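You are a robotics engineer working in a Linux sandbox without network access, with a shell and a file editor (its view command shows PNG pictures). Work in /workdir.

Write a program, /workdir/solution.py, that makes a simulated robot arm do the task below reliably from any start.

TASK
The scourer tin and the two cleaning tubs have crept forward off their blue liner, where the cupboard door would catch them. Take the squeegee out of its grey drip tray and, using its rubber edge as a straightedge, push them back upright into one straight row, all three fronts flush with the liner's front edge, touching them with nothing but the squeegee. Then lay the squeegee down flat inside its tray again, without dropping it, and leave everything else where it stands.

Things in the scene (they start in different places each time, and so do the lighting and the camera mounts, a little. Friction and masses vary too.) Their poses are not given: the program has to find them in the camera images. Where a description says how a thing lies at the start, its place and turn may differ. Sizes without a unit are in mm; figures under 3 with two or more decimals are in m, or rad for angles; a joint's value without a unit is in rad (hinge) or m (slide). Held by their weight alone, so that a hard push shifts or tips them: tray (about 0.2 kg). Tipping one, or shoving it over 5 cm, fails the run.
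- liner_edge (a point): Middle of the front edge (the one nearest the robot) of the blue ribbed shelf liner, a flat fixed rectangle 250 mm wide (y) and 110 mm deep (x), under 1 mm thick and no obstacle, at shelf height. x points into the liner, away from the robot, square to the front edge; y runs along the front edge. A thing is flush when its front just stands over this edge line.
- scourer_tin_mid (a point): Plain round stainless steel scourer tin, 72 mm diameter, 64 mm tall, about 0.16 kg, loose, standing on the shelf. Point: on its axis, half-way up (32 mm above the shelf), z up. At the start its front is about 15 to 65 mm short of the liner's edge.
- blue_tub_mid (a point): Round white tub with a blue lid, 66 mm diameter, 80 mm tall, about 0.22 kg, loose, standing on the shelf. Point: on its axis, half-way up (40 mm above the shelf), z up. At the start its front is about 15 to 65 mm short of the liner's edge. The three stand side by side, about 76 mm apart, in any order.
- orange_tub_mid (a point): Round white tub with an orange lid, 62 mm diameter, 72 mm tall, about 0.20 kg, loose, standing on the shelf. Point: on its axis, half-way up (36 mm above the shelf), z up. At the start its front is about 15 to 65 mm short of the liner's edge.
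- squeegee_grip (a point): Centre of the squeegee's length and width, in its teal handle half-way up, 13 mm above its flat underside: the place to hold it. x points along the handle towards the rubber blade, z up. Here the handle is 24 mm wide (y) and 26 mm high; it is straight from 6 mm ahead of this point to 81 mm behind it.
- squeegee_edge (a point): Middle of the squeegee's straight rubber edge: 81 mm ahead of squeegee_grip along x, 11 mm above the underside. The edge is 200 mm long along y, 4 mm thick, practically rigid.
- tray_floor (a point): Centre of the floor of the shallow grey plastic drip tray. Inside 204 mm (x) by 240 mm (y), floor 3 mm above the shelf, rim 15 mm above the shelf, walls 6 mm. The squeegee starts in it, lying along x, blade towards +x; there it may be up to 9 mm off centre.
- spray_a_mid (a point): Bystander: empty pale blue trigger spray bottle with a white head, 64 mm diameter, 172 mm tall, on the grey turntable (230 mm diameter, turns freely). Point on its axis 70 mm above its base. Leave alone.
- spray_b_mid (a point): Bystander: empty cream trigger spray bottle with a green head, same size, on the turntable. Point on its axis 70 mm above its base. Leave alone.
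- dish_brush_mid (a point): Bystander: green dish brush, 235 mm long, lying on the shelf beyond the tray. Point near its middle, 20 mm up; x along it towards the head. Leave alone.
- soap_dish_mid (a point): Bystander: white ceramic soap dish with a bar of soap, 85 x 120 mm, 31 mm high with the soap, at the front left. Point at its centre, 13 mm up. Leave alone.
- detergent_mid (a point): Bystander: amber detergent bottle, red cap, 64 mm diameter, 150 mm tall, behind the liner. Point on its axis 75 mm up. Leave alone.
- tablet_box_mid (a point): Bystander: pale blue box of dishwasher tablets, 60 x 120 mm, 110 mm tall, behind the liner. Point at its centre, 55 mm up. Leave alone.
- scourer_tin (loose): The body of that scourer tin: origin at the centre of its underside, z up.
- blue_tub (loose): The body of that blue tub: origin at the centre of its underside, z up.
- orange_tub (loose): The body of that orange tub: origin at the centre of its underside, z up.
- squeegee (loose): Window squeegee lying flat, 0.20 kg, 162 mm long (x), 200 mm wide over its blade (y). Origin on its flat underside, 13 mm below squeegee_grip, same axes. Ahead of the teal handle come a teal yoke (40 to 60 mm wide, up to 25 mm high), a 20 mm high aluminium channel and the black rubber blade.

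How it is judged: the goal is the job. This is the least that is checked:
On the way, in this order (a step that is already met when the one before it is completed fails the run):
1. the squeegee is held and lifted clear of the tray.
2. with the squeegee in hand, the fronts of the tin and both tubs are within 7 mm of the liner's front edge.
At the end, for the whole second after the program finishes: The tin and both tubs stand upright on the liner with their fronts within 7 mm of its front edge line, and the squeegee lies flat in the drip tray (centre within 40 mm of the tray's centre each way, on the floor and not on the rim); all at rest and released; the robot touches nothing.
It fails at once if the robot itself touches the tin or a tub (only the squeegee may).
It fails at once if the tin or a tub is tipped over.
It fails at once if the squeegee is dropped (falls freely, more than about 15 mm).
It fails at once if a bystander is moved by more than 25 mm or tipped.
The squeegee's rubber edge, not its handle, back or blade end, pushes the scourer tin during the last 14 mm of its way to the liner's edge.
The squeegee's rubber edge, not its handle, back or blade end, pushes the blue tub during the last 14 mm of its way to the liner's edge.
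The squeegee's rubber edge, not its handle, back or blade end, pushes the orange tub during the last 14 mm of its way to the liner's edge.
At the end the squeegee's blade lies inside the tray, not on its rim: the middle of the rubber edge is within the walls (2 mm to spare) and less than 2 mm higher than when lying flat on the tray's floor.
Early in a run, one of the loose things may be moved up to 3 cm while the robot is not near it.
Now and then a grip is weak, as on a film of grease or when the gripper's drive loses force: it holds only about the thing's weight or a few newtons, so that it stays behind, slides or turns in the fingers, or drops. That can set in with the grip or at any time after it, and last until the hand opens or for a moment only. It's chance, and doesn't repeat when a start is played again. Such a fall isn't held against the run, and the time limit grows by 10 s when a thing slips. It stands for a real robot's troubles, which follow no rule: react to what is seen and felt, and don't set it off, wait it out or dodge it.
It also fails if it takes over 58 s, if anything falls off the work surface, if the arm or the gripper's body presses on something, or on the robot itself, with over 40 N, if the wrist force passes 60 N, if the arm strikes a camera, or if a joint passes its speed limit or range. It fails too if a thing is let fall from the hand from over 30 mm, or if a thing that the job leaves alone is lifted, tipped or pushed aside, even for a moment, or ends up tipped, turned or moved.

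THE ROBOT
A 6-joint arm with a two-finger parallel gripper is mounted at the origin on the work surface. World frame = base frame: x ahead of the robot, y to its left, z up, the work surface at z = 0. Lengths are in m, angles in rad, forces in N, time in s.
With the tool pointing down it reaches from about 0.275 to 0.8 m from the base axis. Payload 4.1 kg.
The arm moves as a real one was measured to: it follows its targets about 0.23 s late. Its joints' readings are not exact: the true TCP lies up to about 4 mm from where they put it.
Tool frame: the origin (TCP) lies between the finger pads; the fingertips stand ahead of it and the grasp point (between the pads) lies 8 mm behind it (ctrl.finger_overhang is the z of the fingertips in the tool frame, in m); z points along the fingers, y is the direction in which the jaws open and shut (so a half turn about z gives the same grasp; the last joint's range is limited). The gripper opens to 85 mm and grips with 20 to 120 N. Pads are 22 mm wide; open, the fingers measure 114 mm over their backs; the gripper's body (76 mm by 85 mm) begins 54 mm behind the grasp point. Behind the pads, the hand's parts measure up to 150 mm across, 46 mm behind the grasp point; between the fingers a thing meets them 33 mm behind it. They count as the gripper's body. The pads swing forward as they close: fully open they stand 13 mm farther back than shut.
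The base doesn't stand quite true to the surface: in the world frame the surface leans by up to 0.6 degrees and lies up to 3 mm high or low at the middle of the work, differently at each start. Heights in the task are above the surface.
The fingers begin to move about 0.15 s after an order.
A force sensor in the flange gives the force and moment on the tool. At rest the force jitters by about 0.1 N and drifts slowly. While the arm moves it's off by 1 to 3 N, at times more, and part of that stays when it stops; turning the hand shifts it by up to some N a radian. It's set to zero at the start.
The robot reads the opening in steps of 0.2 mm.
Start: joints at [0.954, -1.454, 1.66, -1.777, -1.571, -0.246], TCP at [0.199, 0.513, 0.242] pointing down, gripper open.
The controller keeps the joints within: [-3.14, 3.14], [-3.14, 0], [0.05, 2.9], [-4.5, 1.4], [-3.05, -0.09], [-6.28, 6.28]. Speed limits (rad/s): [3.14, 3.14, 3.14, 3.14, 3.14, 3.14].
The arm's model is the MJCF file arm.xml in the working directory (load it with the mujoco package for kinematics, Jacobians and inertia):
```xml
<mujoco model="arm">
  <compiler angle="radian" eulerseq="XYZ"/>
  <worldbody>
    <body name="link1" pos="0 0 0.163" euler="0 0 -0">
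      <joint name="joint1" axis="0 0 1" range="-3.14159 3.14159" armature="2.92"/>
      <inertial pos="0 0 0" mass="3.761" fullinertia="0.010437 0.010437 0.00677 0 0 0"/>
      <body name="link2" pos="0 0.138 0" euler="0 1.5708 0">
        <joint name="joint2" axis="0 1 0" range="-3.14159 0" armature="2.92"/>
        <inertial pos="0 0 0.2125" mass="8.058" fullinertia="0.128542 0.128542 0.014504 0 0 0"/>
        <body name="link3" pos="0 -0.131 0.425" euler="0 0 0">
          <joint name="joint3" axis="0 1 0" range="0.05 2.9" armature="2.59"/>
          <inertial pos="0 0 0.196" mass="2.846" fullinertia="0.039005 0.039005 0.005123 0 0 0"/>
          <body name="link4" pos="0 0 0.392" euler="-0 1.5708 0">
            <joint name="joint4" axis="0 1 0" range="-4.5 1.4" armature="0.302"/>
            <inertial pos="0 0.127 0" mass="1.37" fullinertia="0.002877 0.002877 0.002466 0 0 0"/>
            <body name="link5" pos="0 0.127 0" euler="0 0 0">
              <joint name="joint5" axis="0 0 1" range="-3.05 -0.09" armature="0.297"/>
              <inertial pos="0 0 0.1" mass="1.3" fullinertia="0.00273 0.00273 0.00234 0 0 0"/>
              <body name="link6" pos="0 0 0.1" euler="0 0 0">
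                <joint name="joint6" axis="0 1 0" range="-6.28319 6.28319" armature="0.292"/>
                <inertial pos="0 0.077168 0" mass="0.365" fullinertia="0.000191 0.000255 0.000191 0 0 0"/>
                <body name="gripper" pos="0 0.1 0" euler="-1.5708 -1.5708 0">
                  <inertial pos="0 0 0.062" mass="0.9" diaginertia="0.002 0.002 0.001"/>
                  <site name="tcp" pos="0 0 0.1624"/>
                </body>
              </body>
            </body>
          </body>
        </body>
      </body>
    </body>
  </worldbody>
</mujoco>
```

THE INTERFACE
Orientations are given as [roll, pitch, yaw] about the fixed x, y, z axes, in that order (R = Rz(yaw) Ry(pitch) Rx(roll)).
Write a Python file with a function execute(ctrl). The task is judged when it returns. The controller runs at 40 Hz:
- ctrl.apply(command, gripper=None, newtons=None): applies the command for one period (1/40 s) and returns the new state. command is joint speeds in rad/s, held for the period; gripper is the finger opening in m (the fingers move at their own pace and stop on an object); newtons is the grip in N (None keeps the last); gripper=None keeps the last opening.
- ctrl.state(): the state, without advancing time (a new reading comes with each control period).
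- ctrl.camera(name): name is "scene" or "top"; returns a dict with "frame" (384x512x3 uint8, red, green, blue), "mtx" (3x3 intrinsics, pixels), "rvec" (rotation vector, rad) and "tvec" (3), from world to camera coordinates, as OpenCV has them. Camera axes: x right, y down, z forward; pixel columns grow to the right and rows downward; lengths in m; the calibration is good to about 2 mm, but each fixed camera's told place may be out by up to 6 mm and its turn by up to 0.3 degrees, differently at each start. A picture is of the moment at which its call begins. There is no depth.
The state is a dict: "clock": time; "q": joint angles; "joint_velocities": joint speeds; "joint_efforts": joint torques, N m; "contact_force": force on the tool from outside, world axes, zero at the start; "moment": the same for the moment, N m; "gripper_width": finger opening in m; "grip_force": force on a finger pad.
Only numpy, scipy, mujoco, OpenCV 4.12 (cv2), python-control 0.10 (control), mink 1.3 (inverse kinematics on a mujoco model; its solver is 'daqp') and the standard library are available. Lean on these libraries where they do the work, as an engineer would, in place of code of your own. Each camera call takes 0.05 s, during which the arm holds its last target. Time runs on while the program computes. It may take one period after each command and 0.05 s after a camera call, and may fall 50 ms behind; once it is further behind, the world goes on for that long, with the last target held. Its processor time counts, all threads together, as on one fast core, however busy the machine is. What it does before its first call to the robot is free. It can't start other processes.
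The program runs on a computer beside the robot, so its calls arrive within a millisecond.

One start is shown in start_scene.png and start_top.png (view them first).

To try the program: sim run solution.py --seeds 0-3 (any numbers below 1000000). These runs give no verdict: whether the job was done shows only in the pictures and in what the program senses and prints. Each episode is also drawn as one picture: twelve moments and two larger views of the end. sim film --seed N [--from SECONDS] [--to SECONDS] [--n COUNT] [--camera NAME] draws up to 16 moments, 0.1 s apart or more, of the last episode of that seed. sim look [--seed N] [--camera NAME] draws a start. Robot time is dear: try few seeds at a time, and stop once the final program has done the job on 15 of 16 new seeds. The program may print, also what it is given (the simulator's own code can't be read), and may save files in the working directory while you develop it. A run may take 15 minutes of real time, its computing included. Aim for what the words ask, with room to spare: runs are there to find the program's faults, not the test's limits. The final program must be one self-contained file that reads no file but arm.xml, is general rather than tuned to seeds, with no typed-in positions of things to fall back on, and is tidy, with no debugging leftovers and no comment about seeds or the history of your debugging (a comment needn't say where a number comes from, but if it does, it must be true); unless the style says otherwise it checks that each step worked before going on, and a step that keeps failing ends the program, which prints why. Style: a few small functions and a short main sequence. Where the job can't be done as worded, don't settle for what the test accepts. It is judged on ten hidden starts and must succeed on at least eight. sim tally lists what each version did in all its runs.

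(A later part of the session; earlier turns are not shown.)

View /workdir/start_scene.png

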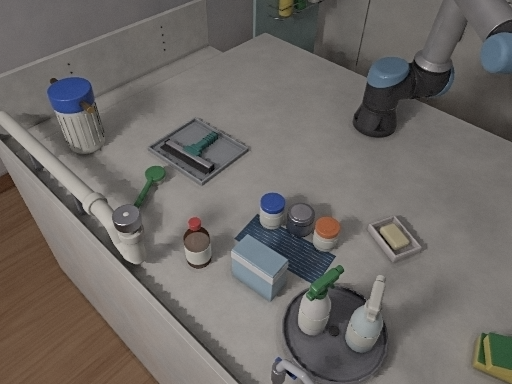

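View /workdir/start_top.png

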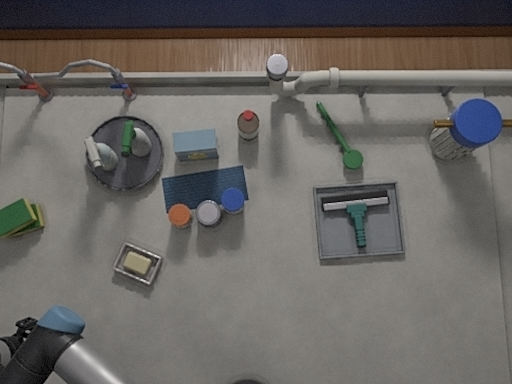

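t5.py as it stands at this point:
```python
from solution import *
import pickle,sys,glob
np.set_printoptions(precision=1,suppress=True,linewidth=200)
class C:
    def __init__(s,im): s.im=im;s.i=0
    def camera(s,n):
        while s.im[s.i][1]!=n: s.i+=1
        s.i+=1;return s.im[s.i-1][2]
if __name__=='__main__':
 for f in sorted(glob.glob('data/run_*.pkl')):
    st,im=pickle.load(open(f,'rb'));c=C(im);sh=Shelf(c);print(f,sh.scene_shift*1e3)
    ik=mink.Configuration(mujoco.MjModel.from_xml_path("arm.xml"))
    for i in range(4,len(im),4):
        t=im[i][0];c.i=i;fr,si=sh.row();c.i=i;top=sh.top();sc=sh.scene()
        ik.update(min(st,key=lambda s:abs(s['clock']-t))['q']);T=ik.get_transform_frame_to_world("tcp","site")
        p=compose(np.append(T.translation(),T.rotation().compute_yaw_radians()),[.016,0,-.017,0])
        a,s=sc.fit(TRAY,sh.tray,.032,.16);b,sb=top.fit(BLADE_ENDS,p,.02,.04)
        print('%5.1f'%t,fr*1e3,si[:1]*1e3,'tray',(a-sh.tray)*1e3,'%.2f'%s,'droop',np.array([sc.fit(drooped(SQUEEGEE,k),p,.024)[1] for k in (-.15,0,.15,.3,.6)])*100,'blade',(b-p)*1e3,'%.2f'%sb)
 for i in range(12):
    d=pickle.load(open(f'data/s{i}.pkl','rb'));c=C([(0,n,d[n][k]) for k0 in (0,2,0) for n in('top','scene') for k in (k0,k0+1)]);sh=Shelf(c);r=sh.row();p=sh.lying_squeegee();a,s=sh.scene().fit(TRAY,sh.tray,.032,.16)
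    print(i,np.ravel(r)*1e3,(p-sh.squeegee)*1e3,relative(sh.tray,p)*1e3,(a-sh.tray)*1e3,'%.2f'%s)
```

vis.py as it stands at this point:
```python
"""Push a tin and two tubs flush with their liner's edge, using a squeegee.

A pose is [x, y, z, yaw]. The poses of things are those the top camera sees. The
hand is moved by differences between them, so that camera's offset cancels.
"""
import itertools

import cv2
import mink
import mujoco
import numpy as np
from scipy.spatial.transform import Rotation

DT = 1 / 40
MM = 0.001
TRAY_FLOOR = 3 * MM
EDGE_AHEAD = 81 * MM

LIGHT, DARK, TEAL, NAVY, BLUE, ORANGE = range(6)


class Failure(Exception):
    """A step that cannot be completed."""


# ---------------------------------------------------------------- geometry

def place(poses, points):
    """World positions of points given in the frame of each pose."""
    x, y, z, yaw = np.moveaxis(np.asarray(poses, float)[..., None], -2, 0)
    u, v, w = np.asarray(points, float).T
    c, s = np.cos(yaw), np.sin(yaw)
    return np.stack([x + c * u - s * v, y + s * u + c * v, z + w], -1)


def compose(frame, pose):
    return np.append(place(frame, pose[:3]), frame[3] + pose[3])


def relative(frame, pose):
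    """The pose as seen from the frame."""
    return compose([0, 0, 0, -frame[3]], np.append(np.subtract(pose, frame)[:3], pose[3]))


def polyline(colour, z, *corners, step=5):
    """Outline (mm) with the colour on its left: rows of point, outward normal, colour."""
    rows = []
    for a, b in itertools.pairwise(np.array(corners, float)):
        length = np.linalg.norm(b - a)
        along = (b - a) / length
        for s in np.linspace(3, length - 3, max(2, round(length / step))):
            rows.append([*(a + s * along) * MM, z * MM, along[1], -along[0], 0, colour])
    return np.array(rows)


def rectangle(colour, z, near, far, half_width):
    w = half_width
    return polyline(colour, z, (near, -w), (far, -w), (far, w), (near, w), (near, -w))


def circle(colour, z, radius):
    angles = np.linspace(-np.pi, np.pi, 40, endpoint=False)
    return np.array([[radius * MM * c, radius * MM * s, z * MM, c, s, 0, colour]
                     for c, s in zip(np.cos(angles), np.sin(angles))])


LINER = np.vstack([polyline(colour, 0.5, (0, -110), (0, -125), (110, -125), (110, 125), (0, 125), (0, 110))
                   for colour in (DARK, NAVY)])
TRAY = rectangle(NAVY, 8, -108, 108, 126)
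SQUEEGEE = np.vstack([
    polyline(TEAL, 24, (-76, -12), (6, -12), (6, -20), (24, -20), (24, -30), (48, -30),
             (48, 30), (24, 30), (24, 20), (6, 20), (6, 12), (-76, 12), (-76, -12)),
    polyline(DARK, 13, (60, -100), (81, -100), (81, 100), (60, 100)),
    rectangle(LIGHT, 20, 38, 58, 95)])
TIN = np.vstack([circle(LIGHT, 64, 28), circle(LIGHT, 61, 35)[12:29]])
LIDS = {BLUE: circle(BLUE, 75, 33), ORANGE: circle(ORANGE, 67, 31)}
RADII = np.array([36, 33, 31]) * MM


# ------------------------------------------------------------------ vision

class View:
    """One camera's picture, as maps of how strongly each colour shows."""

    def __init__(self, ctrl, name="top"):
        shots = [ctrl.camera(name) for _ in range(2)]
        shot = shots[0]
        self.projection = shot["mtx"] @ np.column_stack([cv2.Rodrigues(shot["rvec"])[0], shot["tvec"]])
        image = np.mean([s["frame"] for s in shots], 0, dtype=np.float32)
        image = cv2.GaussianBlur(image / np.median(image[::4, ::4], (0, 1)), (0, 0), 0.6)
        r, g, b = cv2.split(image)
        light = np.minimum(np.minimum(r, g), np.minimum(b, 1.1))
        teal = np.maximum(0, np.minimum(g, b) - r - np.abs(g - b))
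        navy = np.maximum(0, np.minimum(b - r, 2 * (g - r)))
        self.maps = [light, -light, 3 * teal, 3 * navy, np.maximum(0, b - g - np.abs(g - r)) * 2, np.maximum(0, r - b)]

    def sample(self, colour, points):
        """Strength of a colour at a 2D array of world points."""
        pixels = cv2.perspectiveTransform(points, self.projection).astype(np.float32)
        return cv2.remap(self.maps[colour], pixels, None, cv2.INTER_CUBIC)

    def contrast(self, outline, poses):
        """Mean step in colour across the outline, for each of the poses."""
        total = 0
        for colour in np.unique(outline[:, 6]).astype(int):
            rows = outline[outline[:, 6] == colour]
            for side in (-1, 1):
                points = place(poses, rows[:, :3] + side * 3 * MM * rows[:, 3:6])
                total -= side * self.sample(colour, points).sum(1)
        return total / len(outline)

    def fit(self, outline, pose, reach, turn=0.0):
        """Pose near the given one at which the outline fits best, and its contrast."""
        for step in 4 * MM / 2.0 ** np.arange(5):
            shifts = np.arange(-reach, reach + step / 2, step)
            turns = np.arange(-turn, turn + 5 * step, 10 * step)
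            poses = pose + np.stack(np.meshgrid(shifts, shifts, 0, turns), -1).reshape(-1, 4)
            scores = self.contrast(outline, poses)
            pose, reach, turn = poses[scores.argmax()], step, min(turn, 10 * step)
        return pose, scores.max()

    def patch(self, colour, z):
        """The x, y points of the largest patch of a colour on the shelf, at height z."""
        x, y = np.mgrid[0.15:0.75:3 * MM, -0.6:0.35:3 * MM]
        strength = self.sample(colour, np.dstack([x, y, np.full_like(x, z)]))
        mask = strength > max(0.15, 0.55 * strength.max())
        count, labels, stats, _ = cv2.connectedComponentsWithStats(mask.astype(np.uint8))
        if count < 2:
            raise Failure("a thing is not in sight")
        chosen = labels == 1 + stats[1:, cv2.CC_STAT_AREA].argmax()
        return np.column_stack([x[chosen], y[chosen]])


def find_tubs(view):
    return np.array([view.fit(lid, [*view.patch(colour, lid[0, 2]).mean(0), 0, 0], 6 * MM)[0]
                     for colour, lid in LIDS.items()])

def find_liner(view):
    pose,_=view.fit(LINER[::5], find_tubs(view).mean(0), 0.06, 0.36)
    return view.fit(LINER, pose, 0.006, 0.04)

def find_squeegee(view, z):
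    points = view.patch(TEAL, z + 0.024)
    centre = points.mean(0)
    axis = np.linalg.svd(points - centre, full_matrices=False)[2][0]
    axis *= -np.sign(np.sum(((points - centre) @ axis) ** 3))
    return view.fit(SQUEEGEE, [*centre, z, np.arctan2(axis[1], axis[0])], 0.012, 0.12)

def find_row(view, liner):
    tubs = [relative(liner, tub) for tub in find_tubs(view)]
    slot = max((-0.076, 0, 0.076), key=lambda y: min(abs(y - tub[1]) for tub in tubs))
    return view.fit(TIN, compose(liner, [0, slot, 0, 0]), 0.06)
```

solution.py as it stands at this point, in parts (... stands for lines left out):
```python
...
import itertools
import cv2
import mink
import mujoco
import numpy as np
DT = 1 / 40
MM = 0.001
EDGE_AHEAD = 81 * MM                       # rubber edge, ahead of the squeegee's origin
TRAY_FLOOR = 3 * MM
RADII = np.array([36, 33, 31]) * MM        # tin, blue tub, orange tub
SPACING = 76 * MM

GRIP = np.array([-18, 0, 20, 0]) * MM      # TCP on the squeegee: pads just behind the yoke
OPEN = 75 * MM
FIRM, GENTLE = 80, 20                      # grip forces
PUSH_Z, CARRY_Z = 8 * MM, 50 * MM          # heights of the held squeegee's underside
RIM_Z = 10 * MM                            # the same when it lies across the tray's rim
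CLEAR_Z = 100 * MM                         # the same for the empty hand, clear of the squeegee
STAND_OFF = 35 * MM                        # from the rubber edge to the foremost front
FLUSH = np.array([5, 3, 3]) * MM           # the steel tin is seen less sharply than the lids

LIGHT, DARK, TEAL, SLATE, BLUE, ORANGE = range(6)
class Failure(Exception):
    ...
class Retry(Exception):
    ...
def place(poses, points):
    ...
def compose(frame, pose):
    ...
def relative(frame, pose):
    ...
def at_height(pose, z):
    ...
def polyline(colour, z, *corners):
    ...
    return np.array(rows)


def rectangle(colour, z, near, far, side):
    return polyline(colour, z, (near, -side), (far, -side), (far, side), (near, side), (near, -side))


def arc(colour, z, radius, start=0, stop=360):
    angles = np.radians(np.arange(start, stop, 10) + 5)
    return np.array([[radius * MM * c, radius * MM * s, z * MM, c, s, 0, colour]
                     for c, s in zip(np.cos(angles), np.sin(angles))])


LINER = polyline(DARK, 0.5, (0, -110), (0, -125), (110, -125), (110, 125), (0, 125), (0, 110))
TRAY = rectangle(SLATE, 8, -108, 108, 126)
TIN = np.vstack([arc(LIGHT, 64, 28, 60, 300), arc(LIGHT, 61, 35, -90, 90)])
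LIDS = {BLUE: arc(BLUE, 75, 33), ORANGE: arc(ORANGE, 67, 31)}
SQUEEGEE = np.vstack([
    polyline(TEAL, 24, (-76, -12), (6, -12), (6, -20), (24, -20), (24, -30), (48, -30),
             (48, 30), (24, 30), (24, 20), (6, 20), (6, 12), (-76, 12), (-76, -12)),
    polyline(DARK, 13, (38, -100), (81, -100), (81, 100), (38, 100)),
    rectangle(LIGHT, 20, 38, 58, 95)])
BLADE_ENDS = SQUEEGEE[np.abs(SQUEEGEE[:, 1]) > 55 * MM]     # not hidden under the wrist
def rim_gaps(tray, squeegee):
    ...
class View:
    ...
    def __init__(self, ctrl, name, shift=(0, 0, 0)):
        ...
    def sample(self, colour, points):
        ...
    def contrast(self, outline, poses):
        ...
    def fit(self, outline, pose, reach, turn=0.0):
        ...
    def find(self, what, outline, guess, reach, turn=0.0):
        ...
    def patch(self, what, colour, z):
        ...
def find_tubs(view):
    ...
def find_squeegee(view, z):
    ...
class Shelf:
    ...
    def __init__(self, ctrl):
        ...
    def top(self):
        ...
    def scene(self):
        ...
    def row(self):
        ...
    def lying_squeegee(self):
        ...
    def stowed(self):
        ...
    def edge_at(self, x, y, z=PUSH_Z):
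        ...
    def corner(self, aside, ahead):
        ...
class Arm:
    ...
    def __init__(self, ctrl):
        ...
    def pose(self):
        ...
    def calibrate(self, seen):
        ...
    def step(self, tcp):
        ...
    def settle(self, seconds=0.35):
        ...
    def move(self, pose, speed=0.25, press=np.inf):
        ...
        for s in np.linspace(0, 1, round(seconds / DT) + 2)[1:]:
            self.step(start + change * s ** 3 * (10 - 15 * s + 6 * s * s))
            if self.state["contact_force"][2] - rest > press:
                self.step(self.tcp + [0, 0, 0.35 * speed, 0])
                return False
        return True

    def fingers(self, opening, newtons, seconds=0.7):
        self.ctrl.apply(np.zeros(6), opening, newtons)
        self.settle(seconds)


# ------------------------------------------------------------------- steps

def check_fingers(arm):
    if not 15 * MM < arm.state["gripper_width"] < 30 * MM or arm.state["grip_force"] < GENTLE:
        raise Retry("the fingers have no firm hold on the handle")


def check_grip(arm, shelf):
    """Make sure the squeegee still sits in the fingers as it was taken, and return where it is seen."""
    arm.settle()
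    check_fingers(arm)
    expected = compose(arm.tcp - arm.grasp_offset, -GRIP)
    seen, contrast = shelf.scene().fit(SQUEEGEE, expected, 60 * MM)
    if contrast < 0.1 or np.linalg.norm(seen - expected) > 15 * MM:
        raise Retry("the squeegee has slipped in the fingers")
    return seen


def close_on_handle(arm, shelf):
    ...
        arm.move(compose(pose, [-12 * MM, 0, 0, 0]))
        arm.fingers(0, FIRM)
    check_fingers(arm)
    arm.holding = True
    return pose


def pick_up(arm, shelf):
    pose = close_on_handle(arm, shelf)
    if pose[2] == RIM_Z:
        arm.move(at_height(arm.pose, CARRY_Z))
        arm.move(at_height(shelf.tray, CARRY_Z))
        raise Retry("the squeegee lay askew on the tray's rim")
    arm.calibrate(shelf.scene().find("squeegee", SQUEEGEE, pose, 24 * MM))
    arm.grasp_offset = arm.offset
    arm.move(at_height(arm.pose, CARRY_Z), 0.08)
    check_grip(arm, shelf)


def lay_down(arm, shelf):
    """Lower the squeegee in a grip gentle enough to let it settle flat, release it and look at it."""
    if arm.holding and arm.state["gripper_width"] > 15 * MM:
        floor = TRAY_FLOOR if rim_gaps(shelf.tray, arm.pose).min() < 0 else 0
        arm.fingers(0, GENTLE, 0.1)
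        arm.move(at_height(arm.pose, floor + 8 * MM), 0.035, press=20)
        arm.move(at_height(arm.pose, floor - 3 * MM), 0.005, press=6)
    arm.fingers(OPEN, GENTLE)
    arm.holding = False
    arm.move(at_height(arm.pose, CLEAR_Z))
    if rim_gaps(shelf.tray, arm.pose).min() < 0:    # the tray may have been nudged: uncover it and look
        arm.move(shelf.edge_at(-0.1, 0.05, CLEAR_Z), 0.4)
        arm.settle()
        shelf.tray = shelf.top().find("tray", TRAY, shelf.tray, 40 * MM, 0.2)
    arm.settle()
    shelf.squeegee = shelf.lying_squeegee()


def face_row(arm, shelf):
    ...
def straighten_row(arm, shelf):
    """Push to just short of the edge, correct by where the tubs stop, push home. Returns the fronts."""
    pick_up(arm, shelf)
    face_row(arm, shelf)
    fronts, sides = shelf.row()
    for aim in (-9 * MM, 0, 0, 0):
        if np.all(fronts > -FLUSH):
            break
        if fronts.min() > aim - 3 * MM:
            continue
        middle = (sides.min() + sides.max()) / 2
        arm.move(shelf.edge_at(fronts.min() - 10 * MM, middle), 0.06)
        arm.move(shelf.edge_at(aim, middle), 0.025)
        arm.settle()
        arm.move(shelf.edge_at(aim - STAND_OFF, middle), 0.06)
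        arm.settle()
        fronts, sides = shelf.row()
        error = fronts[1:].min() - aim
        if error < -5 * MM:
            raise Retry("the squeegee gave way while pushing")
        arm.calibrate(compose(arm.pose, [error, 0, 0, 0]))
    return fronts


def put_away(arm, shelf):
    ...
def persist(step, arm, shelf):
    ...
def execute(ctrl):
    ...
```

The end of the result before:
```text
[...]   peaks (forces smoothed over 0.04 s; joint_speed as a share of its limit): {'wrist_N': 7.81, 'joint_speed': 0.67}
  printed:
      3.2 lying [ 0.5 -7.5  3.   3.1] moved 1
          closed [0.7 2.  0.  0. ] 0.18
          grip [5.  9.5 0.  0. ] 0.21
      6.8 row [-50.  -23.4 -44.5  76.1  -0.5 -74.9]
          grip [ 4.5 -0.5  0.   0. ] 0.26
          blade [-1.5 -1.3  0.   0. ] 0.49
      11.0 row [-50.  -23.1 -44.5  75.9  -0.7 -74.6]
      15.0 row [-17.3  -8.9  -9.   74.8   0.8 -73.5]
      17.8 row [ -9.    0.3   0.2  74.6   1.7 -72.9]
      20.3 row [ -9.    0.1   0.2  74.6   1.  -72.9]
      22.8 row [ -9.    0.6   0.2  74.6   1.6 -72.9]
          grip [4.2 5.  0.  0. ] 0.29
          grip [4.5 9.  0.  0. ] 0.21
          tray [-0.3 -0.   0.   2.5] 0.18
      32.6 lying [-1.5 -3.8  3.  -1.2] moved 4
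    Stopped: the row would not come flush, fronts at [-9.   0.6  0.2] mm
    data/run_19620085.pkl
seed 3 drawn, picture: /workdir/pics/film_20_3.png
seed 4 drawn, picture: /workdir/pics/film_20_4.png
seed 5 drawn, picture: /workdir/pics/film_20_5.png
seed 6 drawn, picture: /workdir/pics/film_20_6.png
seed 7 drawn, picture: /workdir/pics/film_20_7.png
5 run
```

```bash
cd /workdir; cat > t7.py <<'E'
from t5 import *
def grid(ims,n): return np.vstack([np.hstack(ims[i:i+n]) for i in range(0,len(ims),n)])
ims=[];sq=[]
for f in sorted(glob.glob('data/run_*.pkl')):
    st,im=pickle.load(open(f,'rb'));c=C(im);sh=Shelf(c)
    c.i=[i for i,k in enumerate(im) if k[1]=='top'][-2];fr=im[c.i][2]['frame'];v=sh.top()
    X,Y=np.mgrid[.12:-.04:-.0005,.14:-.14:-.0005]
    P=place(sh.liner,np.column_stack([X.ravel(),Y.ravel(),X.ravel()*0+.064])).reshape(*X.shape,3)
    r=cv2.remap(fr,cv2.perspectiveTransform(P,v.projection).astype('f4'),None,cv2.INTER_CUBIC)
    r=(r*1.4).clip(0,255).astype('u1');r[240,::6]=r[96,::6]=(255,255,0);cv2.putText(r,f[9:17],(0,15),0,.5,(255,0,0));ims.append(r)
    if f[9:17] in('19716152','19620085'):
        idx=[i for i,k in enumerate(im) if k[1]=='scene'][::2]
        for i in idx[1:4]:
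            c.i=i;w=sh.scene();x,y=cv2.perspectiveTransform(place([sh.squeegee],[[0,0,.03]]),w.projection)[0,0].astype(int)
            sq.append(cv2.resize(im[i][2]['frame'][y-35:y+35,x-40:x+40],None,fx=7,fy=7,interpolation=cv2.INTER_CUBIC))
            print(im[i][0],(w.fit(SQUEEGEE,sh.squeegee,.024,.08)[0]-sh.squeegee)*1e3)
        for s in st[::6]:
            if 4.3<s['clock']<6.7 : print('%.2f'%s['clock'],s['contact_force'],s['moment']*100,'%.4f %.1f'%(s['gripper_width'],s['grip_force']))
    k=max(i for i,s in enumerate(st) if s['grip_force']>5);print(f,np.array([s['contact_force'][2] for s in st[k-90:k+20:8]]),st[k-20]['grip_force'])
cv2.imwrite('a.png',np.vstack([grid(ims+[ims[0]*0],3),grid(sq,3)])[...,::-1])
E
python t7.py
```

View /workdir/a.png

```text
3.15 [-0.2 -0.7  0.   2.5]
5.5 [0.5 0.8 0.  2.5]
6.575 [-27.  -31.5   0.   -5. ]
4.45 [-0.2 -3.4 -0.1] [-10.5   0.3  -5.7] 0.0750 0.0
4.60 [-1.2 -4.   0.2] [-10.5   1.1  -3.9] 0.0750 0.0
4.75 [-1.  -4.1  0.3] [-11.2   1.4  -4.9] 0.0750 0.0
4.90 [-1.1 -4.4  0.7] [-10.6   0.7  -4.7] 0.0750 0.0
5.05 [-1.1 -4.2  0.9] [-11.2   0.2  -5.6] 0.0585 0.0
5.20 [-1.2 -4.2  1.1] [-10.5   1.5  -4.2] 0.0356 0.0
5.35 [-2.1 -4.1  5.8] [ 2.1 15.3 -5.4] 0.0217 78.1
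5.50 [-1.6 -4.3  4.9] [ -7.5   2.2 -13.6] 0.0217 78.4
5.75 [-1.2 -4.4 -0.1] [-11.1  -3.2  -6.1] 0.0233 27.5
5.90 [-0.9 -4.2 -1.4] [-6.4 -2.5 -5. ] 0.0233 26.9
6.05 [-1.2 -3.8 -3.3] [-9.8 10.7 -4.9] 0.0217 78.4
6.20 [-1.  -3.5 -1.5] [-8.7 10.1 -3. ] 0.0217 78.4
6.35 [-0.8 -4.5 -1.4] [-9.7  9.4 -3.5] 0.0217 78.4
6.50 [-0.8 -4.3 -1.5] [-8.5  8.  -4.1] 0.0217 78.4
data/run_19620085.pkl [-2.4 -0.8 -1.7 -1.8 -1.6 -2.1 -1.3 -1.6 -1.   0.7  3.1  5.8  0.   0.2] 78.64770412445068
data/run_19653942.pkl [-2.3 -1.  -1.8 -1.7 -1.9 -1.5 -1.7 -1.3 -1.4 -1.7 -0.9  6.7  0.7  0.4] 78.54114890098572
3.1083 [ 0.2 -0.7  0.   7.5]
5.4583 [ 1.   1.5  0.  -5. ]
6.5333 [-26.7 -27.5   0.    0. ]
4.38 [-0.5 -3.3 -0. ] [-5.   0.5 -2.7] 0.0750 0.0
4.53 [-0.5 -2.7 -0.6] [-4.3  0.5 -2.1] 0.0750 0.0
4.68 [ 0.1 -2.6 -0.5] [-3.7  0.1 -1.5] 0.0750 0.0
4.83 [-0.1 -1.8 -0.4] [-3.9 -0.1 -2.2] 0.0750 0.0
4.98 [-0.5 -2.3 -0.7] [-3.9 -0.2 -2. ] 0.0623 0.0
5.13 [ 0.3 -2.8 -0.5] [-5.1 -0.5 -1.1] 0.0394 0.0
5.28 [-0.9 -1.9  4.1] [11.9 27.9 -3.5] 0.0217 78.2
5.43 [-1.1 -1.8  5.7] [12.9 27.6 -4. ] 0.0215 78.1
5.68 [ 0.5 -3.2  0.4] [-24.1 -12.5  -4.3] 0.0228 39.9
5.83 [ 0.7 -2.9 -2.7] [-3.7 -3.4 -1.8] 0.0228 39.0
5.98 [-0.1 -2.  -2.8] [-1.7  6.4 -1.8] 0.0215 78.4
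6.13 [ 0.1 -2.9 -2.6] [-1.9  7.1 -2.1] 0.0215 78.4
6.28 [ 0.5 -2.6 -2.3] [-2.8  5.8 -1.2] 0.0215 78.4
6.43 [ 0.1 -2.8 -2.7] [-3.   6.1 -2.1] 0.0215 78.4
data/run_19716152.pkl [-2.5 -1.3 -2.6 -1.7 -1.8 -2.5 -2.2 -2.5 -1.9 -0.2  2.3  5.  -0.  -0.4] 78.55919122695923
data/run_19718361.pkl [-1.9 -1.8 -1.8 -1.7 -1.4 -1.8 -1.7 -1.8 -1.3  3.8 -1.  -1.2  0.   0.1] 79.90214467048645
data/run_19833794.pkl [-1.4 -2.  -1.9 -1.2 -1.2 -1.2 -1.6 -2.3 -1.9  5.  -0.2 -0.6  0.7  0.4] 79.93927717208862
data/run_19893369.pkl [-2.3 -1.6 -1.  -2.3 -1.  -0.9 -1.1 -0.7 -1.3 -1.6 -1.4  6.4  0.2 -0. ] 78.5073459148407
data/run_20075809.pkl [-1.5 -1.5 -1.6 -2.1 -1.5 -1.6 -1.7 -2.  -1.7  5.  -0.3 -1.1  0.4  0.6] 79.79037165641785
data/run_20136958.pkl [-2.1 -2.1 -0.2 -0.4  0.1  0.2  3.1  2.9  3.1  2.9  2.8  2.9  0.8  0.9] 25.702566504478455
```

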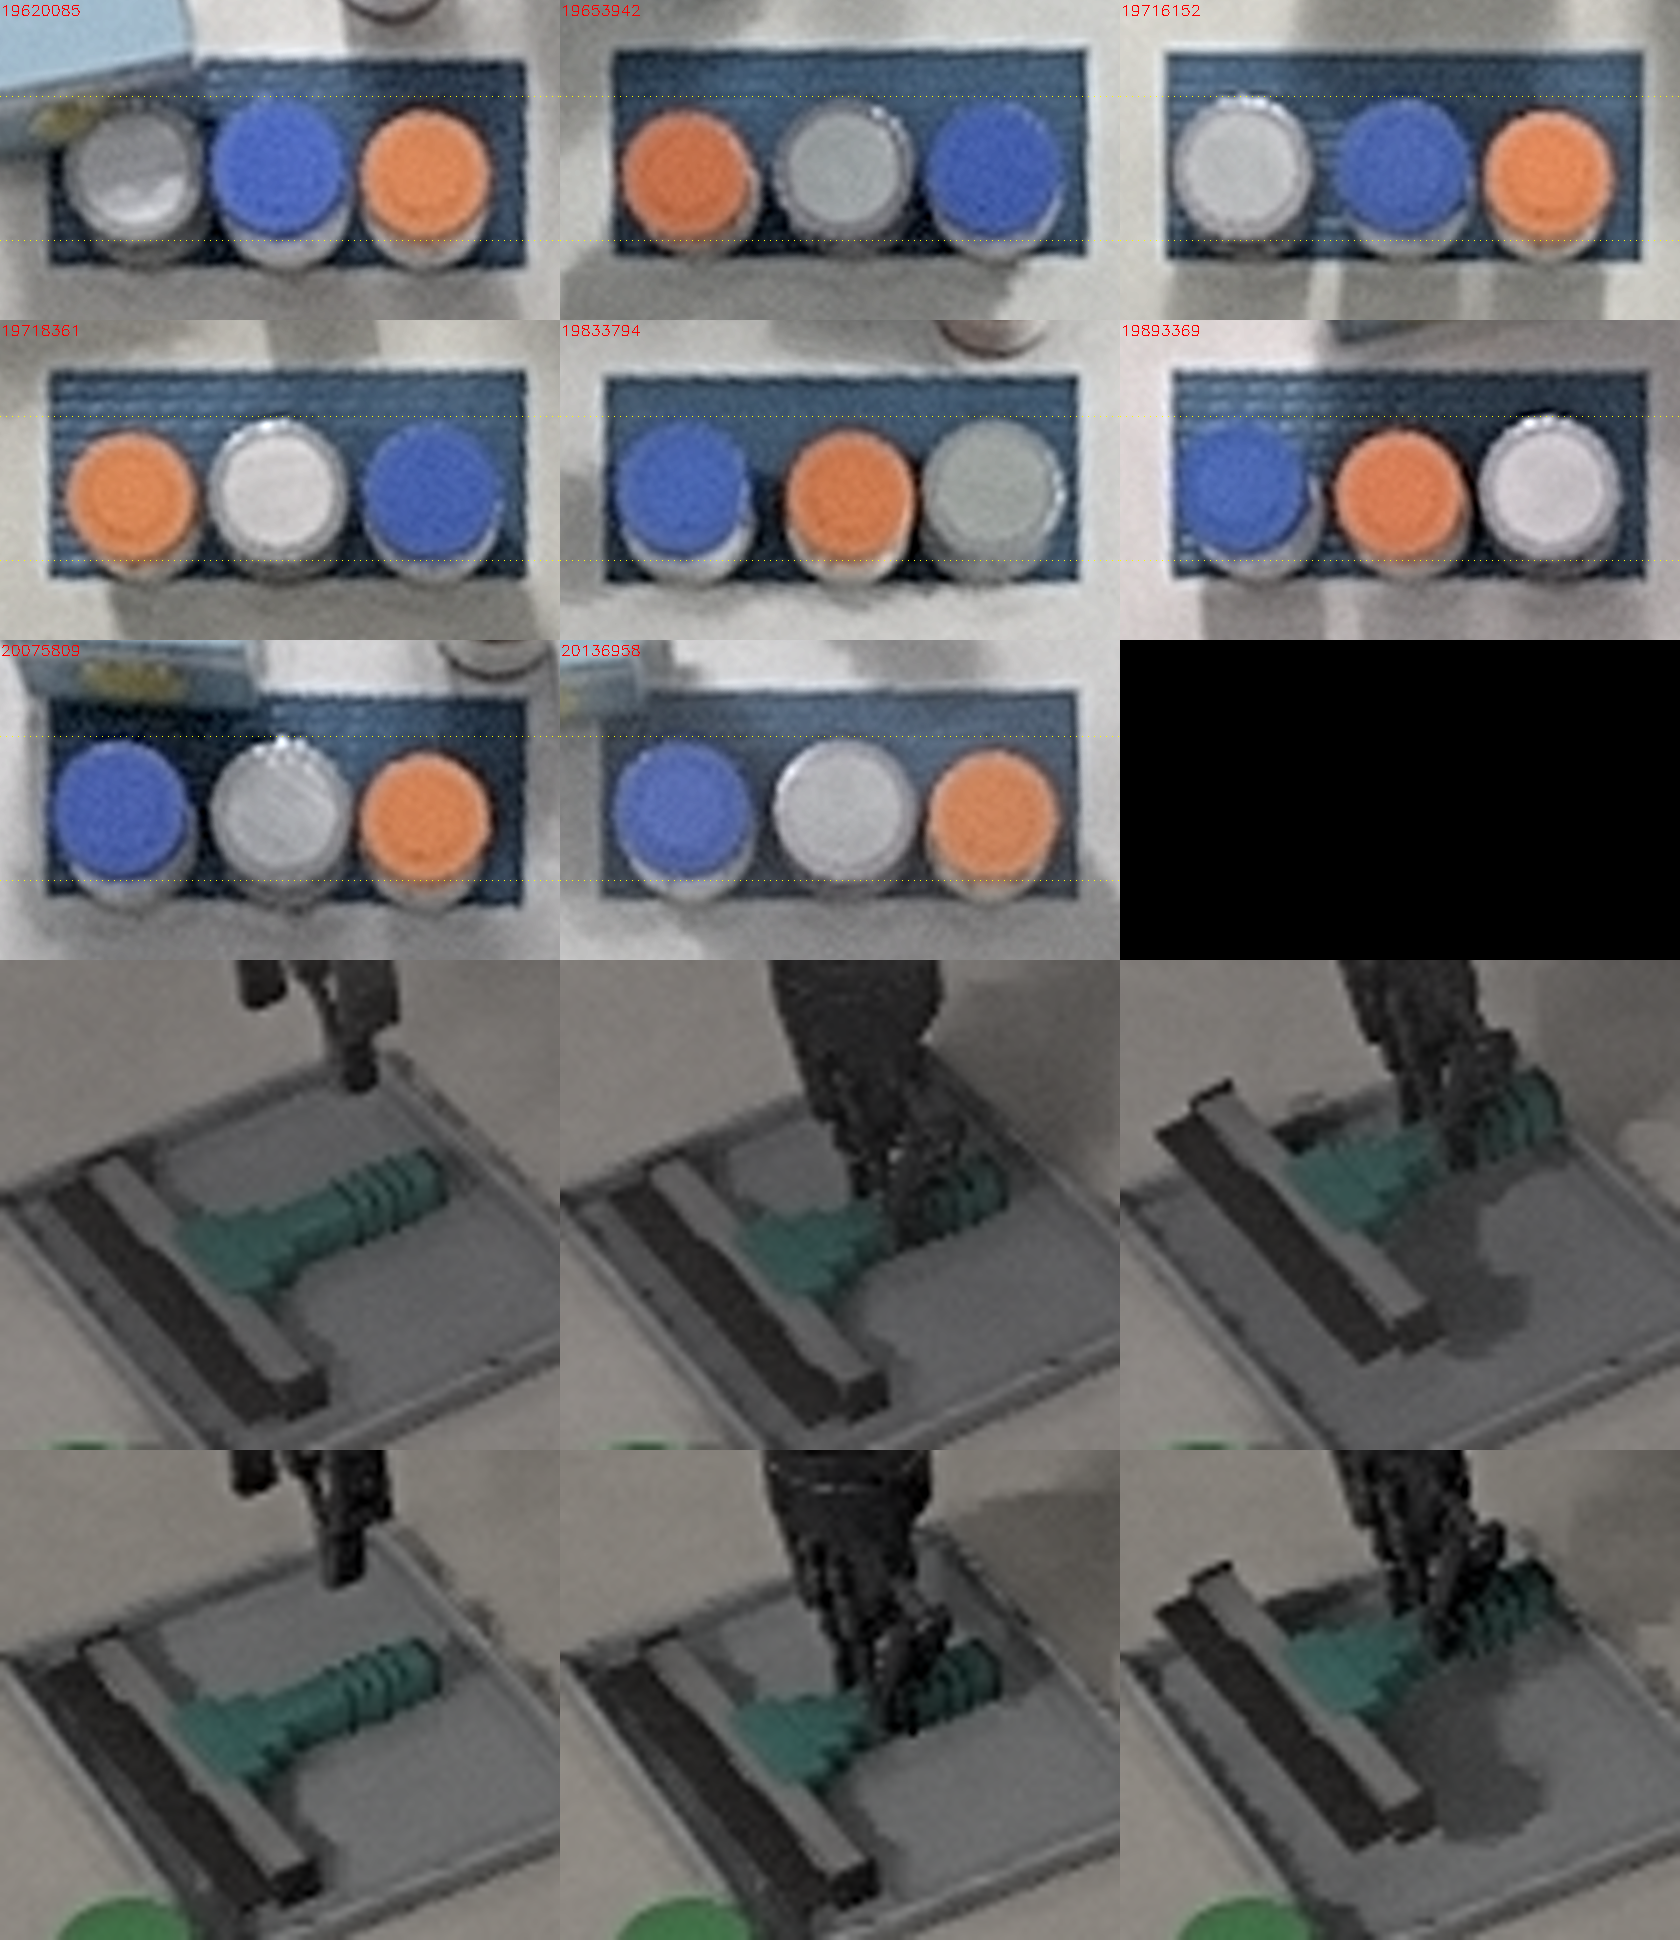

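```bash
cd /workdir; cat > t8.py <<'E'
from t5 import *
import solution as S
M={'old':TIN,
'a':np.vstack([arc(LIGHT,64,28),arc(LIGHT,61,35)]),
'b':np.vstack([arc(LIGHT,64,28),arc(LIGHT,61,35,-120,120),arc(LIGHT,61,35,-120,120)]),
'c':np.vstack([arc(LIGHT,64,28),arc(LIGHT,63,31.5),arc(LIGHT,61,35)]),
'd':np.vstack([arc(LIGHT,64,27),arc(LIGHT,61,34),arc(LIGHT,60,36,-110,110)]),
'e':arc(LIGHT,61,35,-120,120)}
print(list(M))
for f in sorted(glob.glob('data/run_*.pkl')):
    st,im=pickle.load(open(f,'rb'));c=C(im);sh=Shelf(c)
    o=[];l=-9
    for s in st:
        if abs(s['grip_force']-l)>8: l=s['grip_force'];o.append('%.2f:%.0f'%(s['clock'],l))
    print(f,*o)
    idx=[i for i,k in enumerate(im) if k[1]=='top'][::2]
    for i in ([idx[0],idx[8],idx[10],idx[-1]] if len(idx)>10 else [idx[0],idx[3],idx[4],idx[-1]]):
        r=[]
        for m in M.values():
            S.TIN=m;c.i=i;fr,si=sh.row();r.append([fr[0],si[0]])
        print('   ',fr[1:]*1e3,*np.array(r).T*1e3)
E
python t8.py
```

```text
['old', 'a', 'b', 'c', 'd', 'e']
data/run_19620085.pkl 0.45:0 5.30:79 5.62:29 5.97:78 28.95:1
    [-23.4 -44.3] [-50.  -50.  -49.8 -47.7 -50.  -49.8] [76.1 75.6 75.9 75.3 75.9 75.9]
    [-23.1 -44.5] [-50.  -50.  -49.8 -47.5 -50.  -49.8] [75.9 75.6 75.9 75.6 75.9 75.9]
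    [-8.9 -9. ] [-17.3  -9.7  -9.7 -10.4 -10.2  -9.4] [74.8 74.  74.  73.9 74.  74. ]
    [0.1 0.2] [-9.  -1.1 -8.3 -4.2 -1.8 -7.2] [74.6 73.3 75.1 74.  73.2 74.5]
data/run_19653942.pkl 0.49:0 5.44:80 30.59:0
    [-55.7 -39.9] [-57.9 -58.9 -58.  -58.2 -58.5 -61.6] [ 1.2  1.7  2.2  1.5  1.9 -7.9]
    [-55.9 -40.1] [-57.9 -58.9 -58.  -58.4 -58.5 -63.6] [  1.    1.7   2.2   1.7   1.9 -10.8]
    [-9.4 -9.4] [-8.5 -9.  -9.  -9.8 -9.2 -8.7] [-1.8 -0.9 -1.4 -0.7 -1.4 -1.8]
    [0.5 0.3] [-8.7  0.1  0.3 -0.4 -0.2  0.3] [ 0.7 -1.6 -1.8 -2.1 -1.9 -2.1]
data/run_19716152.pkl 0.53:0 5.26:80 5.58:42 5.91:77 24.41:0
    [-26.5 -53.9] [-43.5 -44.2 -43.5 -42.7 -44.  -43.2] [77.2 76.9 76.9 76.7 76.9 76.9]
    [-26.2 -54.1] [-43.5 -44.  -43.5 -42.7 -44.  -43.2] [77.2 76.9 76.9 76.7 76.9 76.9]
    [ -9.  -10.3] [-18.7  -9.7  -8.9  -9.7  -9.4  -8.9] [77.9 78.4 78.1 77.7 77.9 78.1]
    [ 0.3 -0.6] [1.8 1.3 1.8 2.3 1.3 2.1] [78.6 78.6 78.6 77.8 78.3 78.1]
data/run_19718361.pkl 0.28:0 4.55:71 12.20:79 29.10:0
    [-22.6 -23. ] [-36.7 -37.2 -36.5 -36.3 -37.3 -36.3] [2.2 2.1 2.2 2.3 2.6 2.5]
    [-10.9 -10.9] [-10.2 -10.6  -9.9  -8.9 -10.8  -9.8] [1.4 1.1 1.5 1.7 1.8 2. ]
    [-0.7 -1.3] [-0.1 -0.8 -0.   0.4 -0.5  0.2] [1.8 1.6 1.5 2.1 1.4 1.5]
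    [-1.1 -1.3] [-0.1 -0.8 -0.   1.1 -0.5  0.5] [1.8 1.6 1.5 2.2 1.4 1.6]
data/run_19833794.pkl 0.28:0 4.38:73 12.10:81 28.32:0
    [-44.  -31.8] [-46.6 -46.3 -46.4 -44.8 -46.6 -46.7] [-78.2 -78.  -78.5 -77.7 -78.4 -78.7]
    [-9.6 -9.7] [ -9.5  -9.7  -9.7  -8.9 -10.2 -10.5] [-76.1 -77.  -77.  -76.9 -77.2 -77.4]
    [-0.1 -0.1] [ 0.4  0.4  0.2  1.7 -0.  -0.3] [-75.9 -76.9 -76.9 -77.1 -76.8 -77. ]
    [-0.2 -0.3] [ 0.4  0.4  0.2  1.9 -0.  -0.3] [-75.9 -76.9 -76.9 -77.2 -76.8 -77. ]
data/run_19893369.pkl 0.46:0 5.33:78 24.61:0
    [-41.3 -17.5] [-33.5 -33.6 -33.4 -30.9 -33.9 -33.1] [-75.3 -75.9 -75.8 -75.5 -75.7 -75.8]
    [-41.1 -17.7] [-33.5 -33.7 -33.4 -30.9 -33.9 -33.1] [-75.3 -75.6 -75.6 -75.5 -75.7 -75.8]
    [-11.2 -10. ] [ -9.8 -10.1  -9.8  -7.6 -10.1  -9.5] [-74.7 -74.5 -74.7 -73.9 -74.5 -74.9]
    [0.1 0.7] [1.7 1.3 1.8 2.7 1.3 2.1] [-73.7 -74.  -74.2 -73.3 -74.3 -74.4]
data/run_20075809.pkl 0.28:0 4.42:65 4.45:78 28.25:0
    [-38.4 -30. ] [-46.5 -47.3 -46.6 -43.4 -46.8 -46.3] [2.  2.4 2.4 3.4 2.4 2.5]
    [-11.6 -11.6] [-10.  -10.8 -10.3  -7.7 -10.5 -10. ] [-0.   0.6  0.5  2.   0.4  0.5]
    [-2.1 -1.3] [-0.1 -0.9 -0.1  1.8 -0.4 -0.1] [-0.3 -0.1 -0.   1.  -0.1 -0. ]
    [-1.8 -1.5] [-0.1 -0.7 -0.1  2.  -0.4 -0.1] [-0.   0.2 -0.   1.  -0.1 -0. ]
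data/run_20136958.pkl 0.47:0 5.33:78 22.88:38 22.90:30 24.82:0
    [-57.9 -12.3] [-30.7 -30.7 -30.7 -28.5 -30.9 -30.7] [-1.1 -1.4 -1.1  1.  -1.1 -0.9]
    [-57.6 -12.5] [-30.7 -30.9 -30.7 -28.5 -30.9 -30.7] [-1.1 -1.4 -1.1  1.  -1.4 -0.9]
    [-8.4 -8.9] [-13.1  -9.1  -8.4  -8.2  -9.4  -8.9] [ 3.9 -2.2 -2.2  0.6 -1.9 -1.7]
    [ 0.6 -0.1] [-4.6  0.1  0.4  1.2 -0.4  0.1] [ 3.8 -2.  -2.   1.  -1.8 -1.8]
```

```bash
cd /workdir; python - <<'E'
s=open('solution.py').read()
def rep(a,b):
    global s
    assert s.count(a)==1,a
    s=s.replace(a,b)
rep("TIN = np.vstack([arc(LIGHT, 64, 28, 60, 300), arc(LIGHT, 61, 35, -90, 90)])","TIN = np.vstack([circle(LIGHT, 64, 28), circle(LIGHT, 61, 35)])     # flat top and bevel")
rep("arc(BLUE, 75, 33), ORANGE: arc(","circle(BLUE, 75, 33), ORANGE: circle(")
rep("def arc(colour, z, radius, start=0, stop=360):\n    angles = np.radians(np.arange(start, stop, 10) + 5)","def circle(colour, z, radius):\n    angles = np.radians(np.arange(5, 360, 10))")
rep("FIRM, GENTLE = 80, 20                      # grip forces","GRIP_FORCE = 80")
rep("def fingers(self, opening, newtons, seconds=0.7):\n        self.ctrl.apply(np.zeros(6), opening, newtons)","def fingers(self, opening, seconds=0.7):\n        self.ctrl.apply(np.zeros(6), opening, GRIP_FORCE)")
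rep('< GENTLE:','< 0.7 * GRIP_FORCE:')
rep("        arm.fingers(0, GENTLE, 0.1)\n","")
rep("Lower the squeegee in a grip gentle enough to let it settle flat, release it and look at it.","Lower the squeegee until it lies flat on what is below, release it and look at it.")
s=s.replace(", FIRM)",")").replace(", GENTLE","")
rep("        middle = (sides","        check_fingers(arm)\n        middle = (sides")
rep("        pick_up(arm, shelf)\n    arm.move(at_height(arm.pose, CARRY_Z))","        pick_up(arm, shelf)\n    check_fingers(arm)\n    arm.move(at_height(arm.pose, CARRY_Z))")
open('solution.py','w').write(s)
s=open('logwrap.py').read()
rep("        _pk.dump(","""        o=[];g=-9
        for k in l.st:
            if abs(k['grip_force']-g)>12: g=k['grip_force'];o.append('%.2f:%.0f'%(k['clock'],g))
        print('gripforce',*o[:40])
        _pk.dump(""")
open('logwrap.py','w').write(s)
E
cat > fault.py <<'E'
_ap=_Log.apply
def _a(s,cmd,g=None,n=None):
    t=s.c.state()['clock']
    if g is not None and g>.05 and getattr(s,'on',0)==1: s.on=2
    if getattr(s,'on',0)==0 and t>=FT: s.on=1;g=FW;n=80;print('FAULT on',t)
    elif getattr(s,'on',0)==1 and t>=FT+FD: s.on=2;g=0;n=80
    return _ap(s,cmd,g,n)
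_Log.apply=_a
E
cat > f.sh <<'E'
(cat solution.py logwrap.py; echo "FT,FD,FW=$2,$3,$4"; cat fault.py) > devf.py; sim run devf.py --seeds $1
E
sh f.sh 8 8.3 0.5 0.0245; sh f.sh 9 7.5 0.4 0.035
```

```text
seed 8: ran (38.62 s, 0.54 s of it while the program computed)
  peaks (forces smoothed over 0.04 s; joint_speed as a share of its limit): {'wrist_N': 10.06, 'joint_speed': 0.68}
  printed:
      3.4 lying [ -4.8   0.2   3.  -47.6] moved 0
          closed [ 0.  -0.5  0.   0. ] 0.19
          grip [1. 2. 0. 0.] 0.21
      6.9 row [-55.1 -50.  -16.9  -0.1  75.2 -77.4]
    FAULT on 8.3083
    At 9.6 s the fingers have no firm hold on the handle
      11.4 lying [  2.9 284.1   0.  198.1] moved 284
      13.0 lying [  3.1 283.9   0.  197. ] moved 0
          closed [0. 0. 0. 0.] 0.28
          grip [0.5 1.3 0.  0. ] 0.30
      16.6 row [-55.3 -49.4 -16.9  -0.3  75.3 -77.4]
          grip [ 1.3 -1.2  0.   0. ] 0.27
          blade [-1.3 -1.8  0.   7.5] 0.49
      20.2 row [-55.3 -49.  -17.1  -0.3  75.1 -77.5]
      24.4 row [ -9.3  -9.4 -10.2  -2.9  75.8 -77.7]
      27.0 row [  1.    1.    0.5  -2.9  76.9 -78.4]
          grip [-1.   1.8  0.   0. ] 0.28
          grip [-2.   2.5  0.   0. ] 0.21
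          tray [ 0.5 -0.3  0.  12.5] 0.16
      37.2 lying [ -1.4  -0.2   3.  -16. ] moved 285
    Done: fronts at [1.  1.  0.5] mm from the edge, squeegee in its tray
    gripforce 5.43:78 8.48:6 15.12:78 33.45:0
    data/run_20172108.pkl
seed 8 drawn, picture: /workdir/pics/film_21_8.png
1 run
seed 9: stopped at 13.14 s: the force at the wrist passed 60 N (13.14 s, 0.28 s of it while the program computed)
  peaks (forces smoothed over 0.04 s; joint_speed as a share of its limit): {'wrist_N': 62.83, 'joint_speed': 0.66}
  printed:
      3.2 lying [ 0.4  3.8  3.  14.2] moved 0
          closed [0.7 5.5 0.  0. ] 0.25
    At 6.5 s the fingers have no firm hold on the handle
    FAULT on 7.5083
          tray [ 0.5  5.5  0.  -5. ] 0.21
      10.0 lying [0.3 5.2 3.  8.7] moved 7
      11.9 lying [ 0.5  5.2  3.  11.3] moved 0
    At 13.1 s the fingers met something on the way to the handle
    gripforce 5.11:3 5.21:78 5.53:7 13.08:22 13.13:40
    data/run_19911351.pkl
seed 9 drawn, picture: /workdir/pics/film_22_9.png
1 run
```

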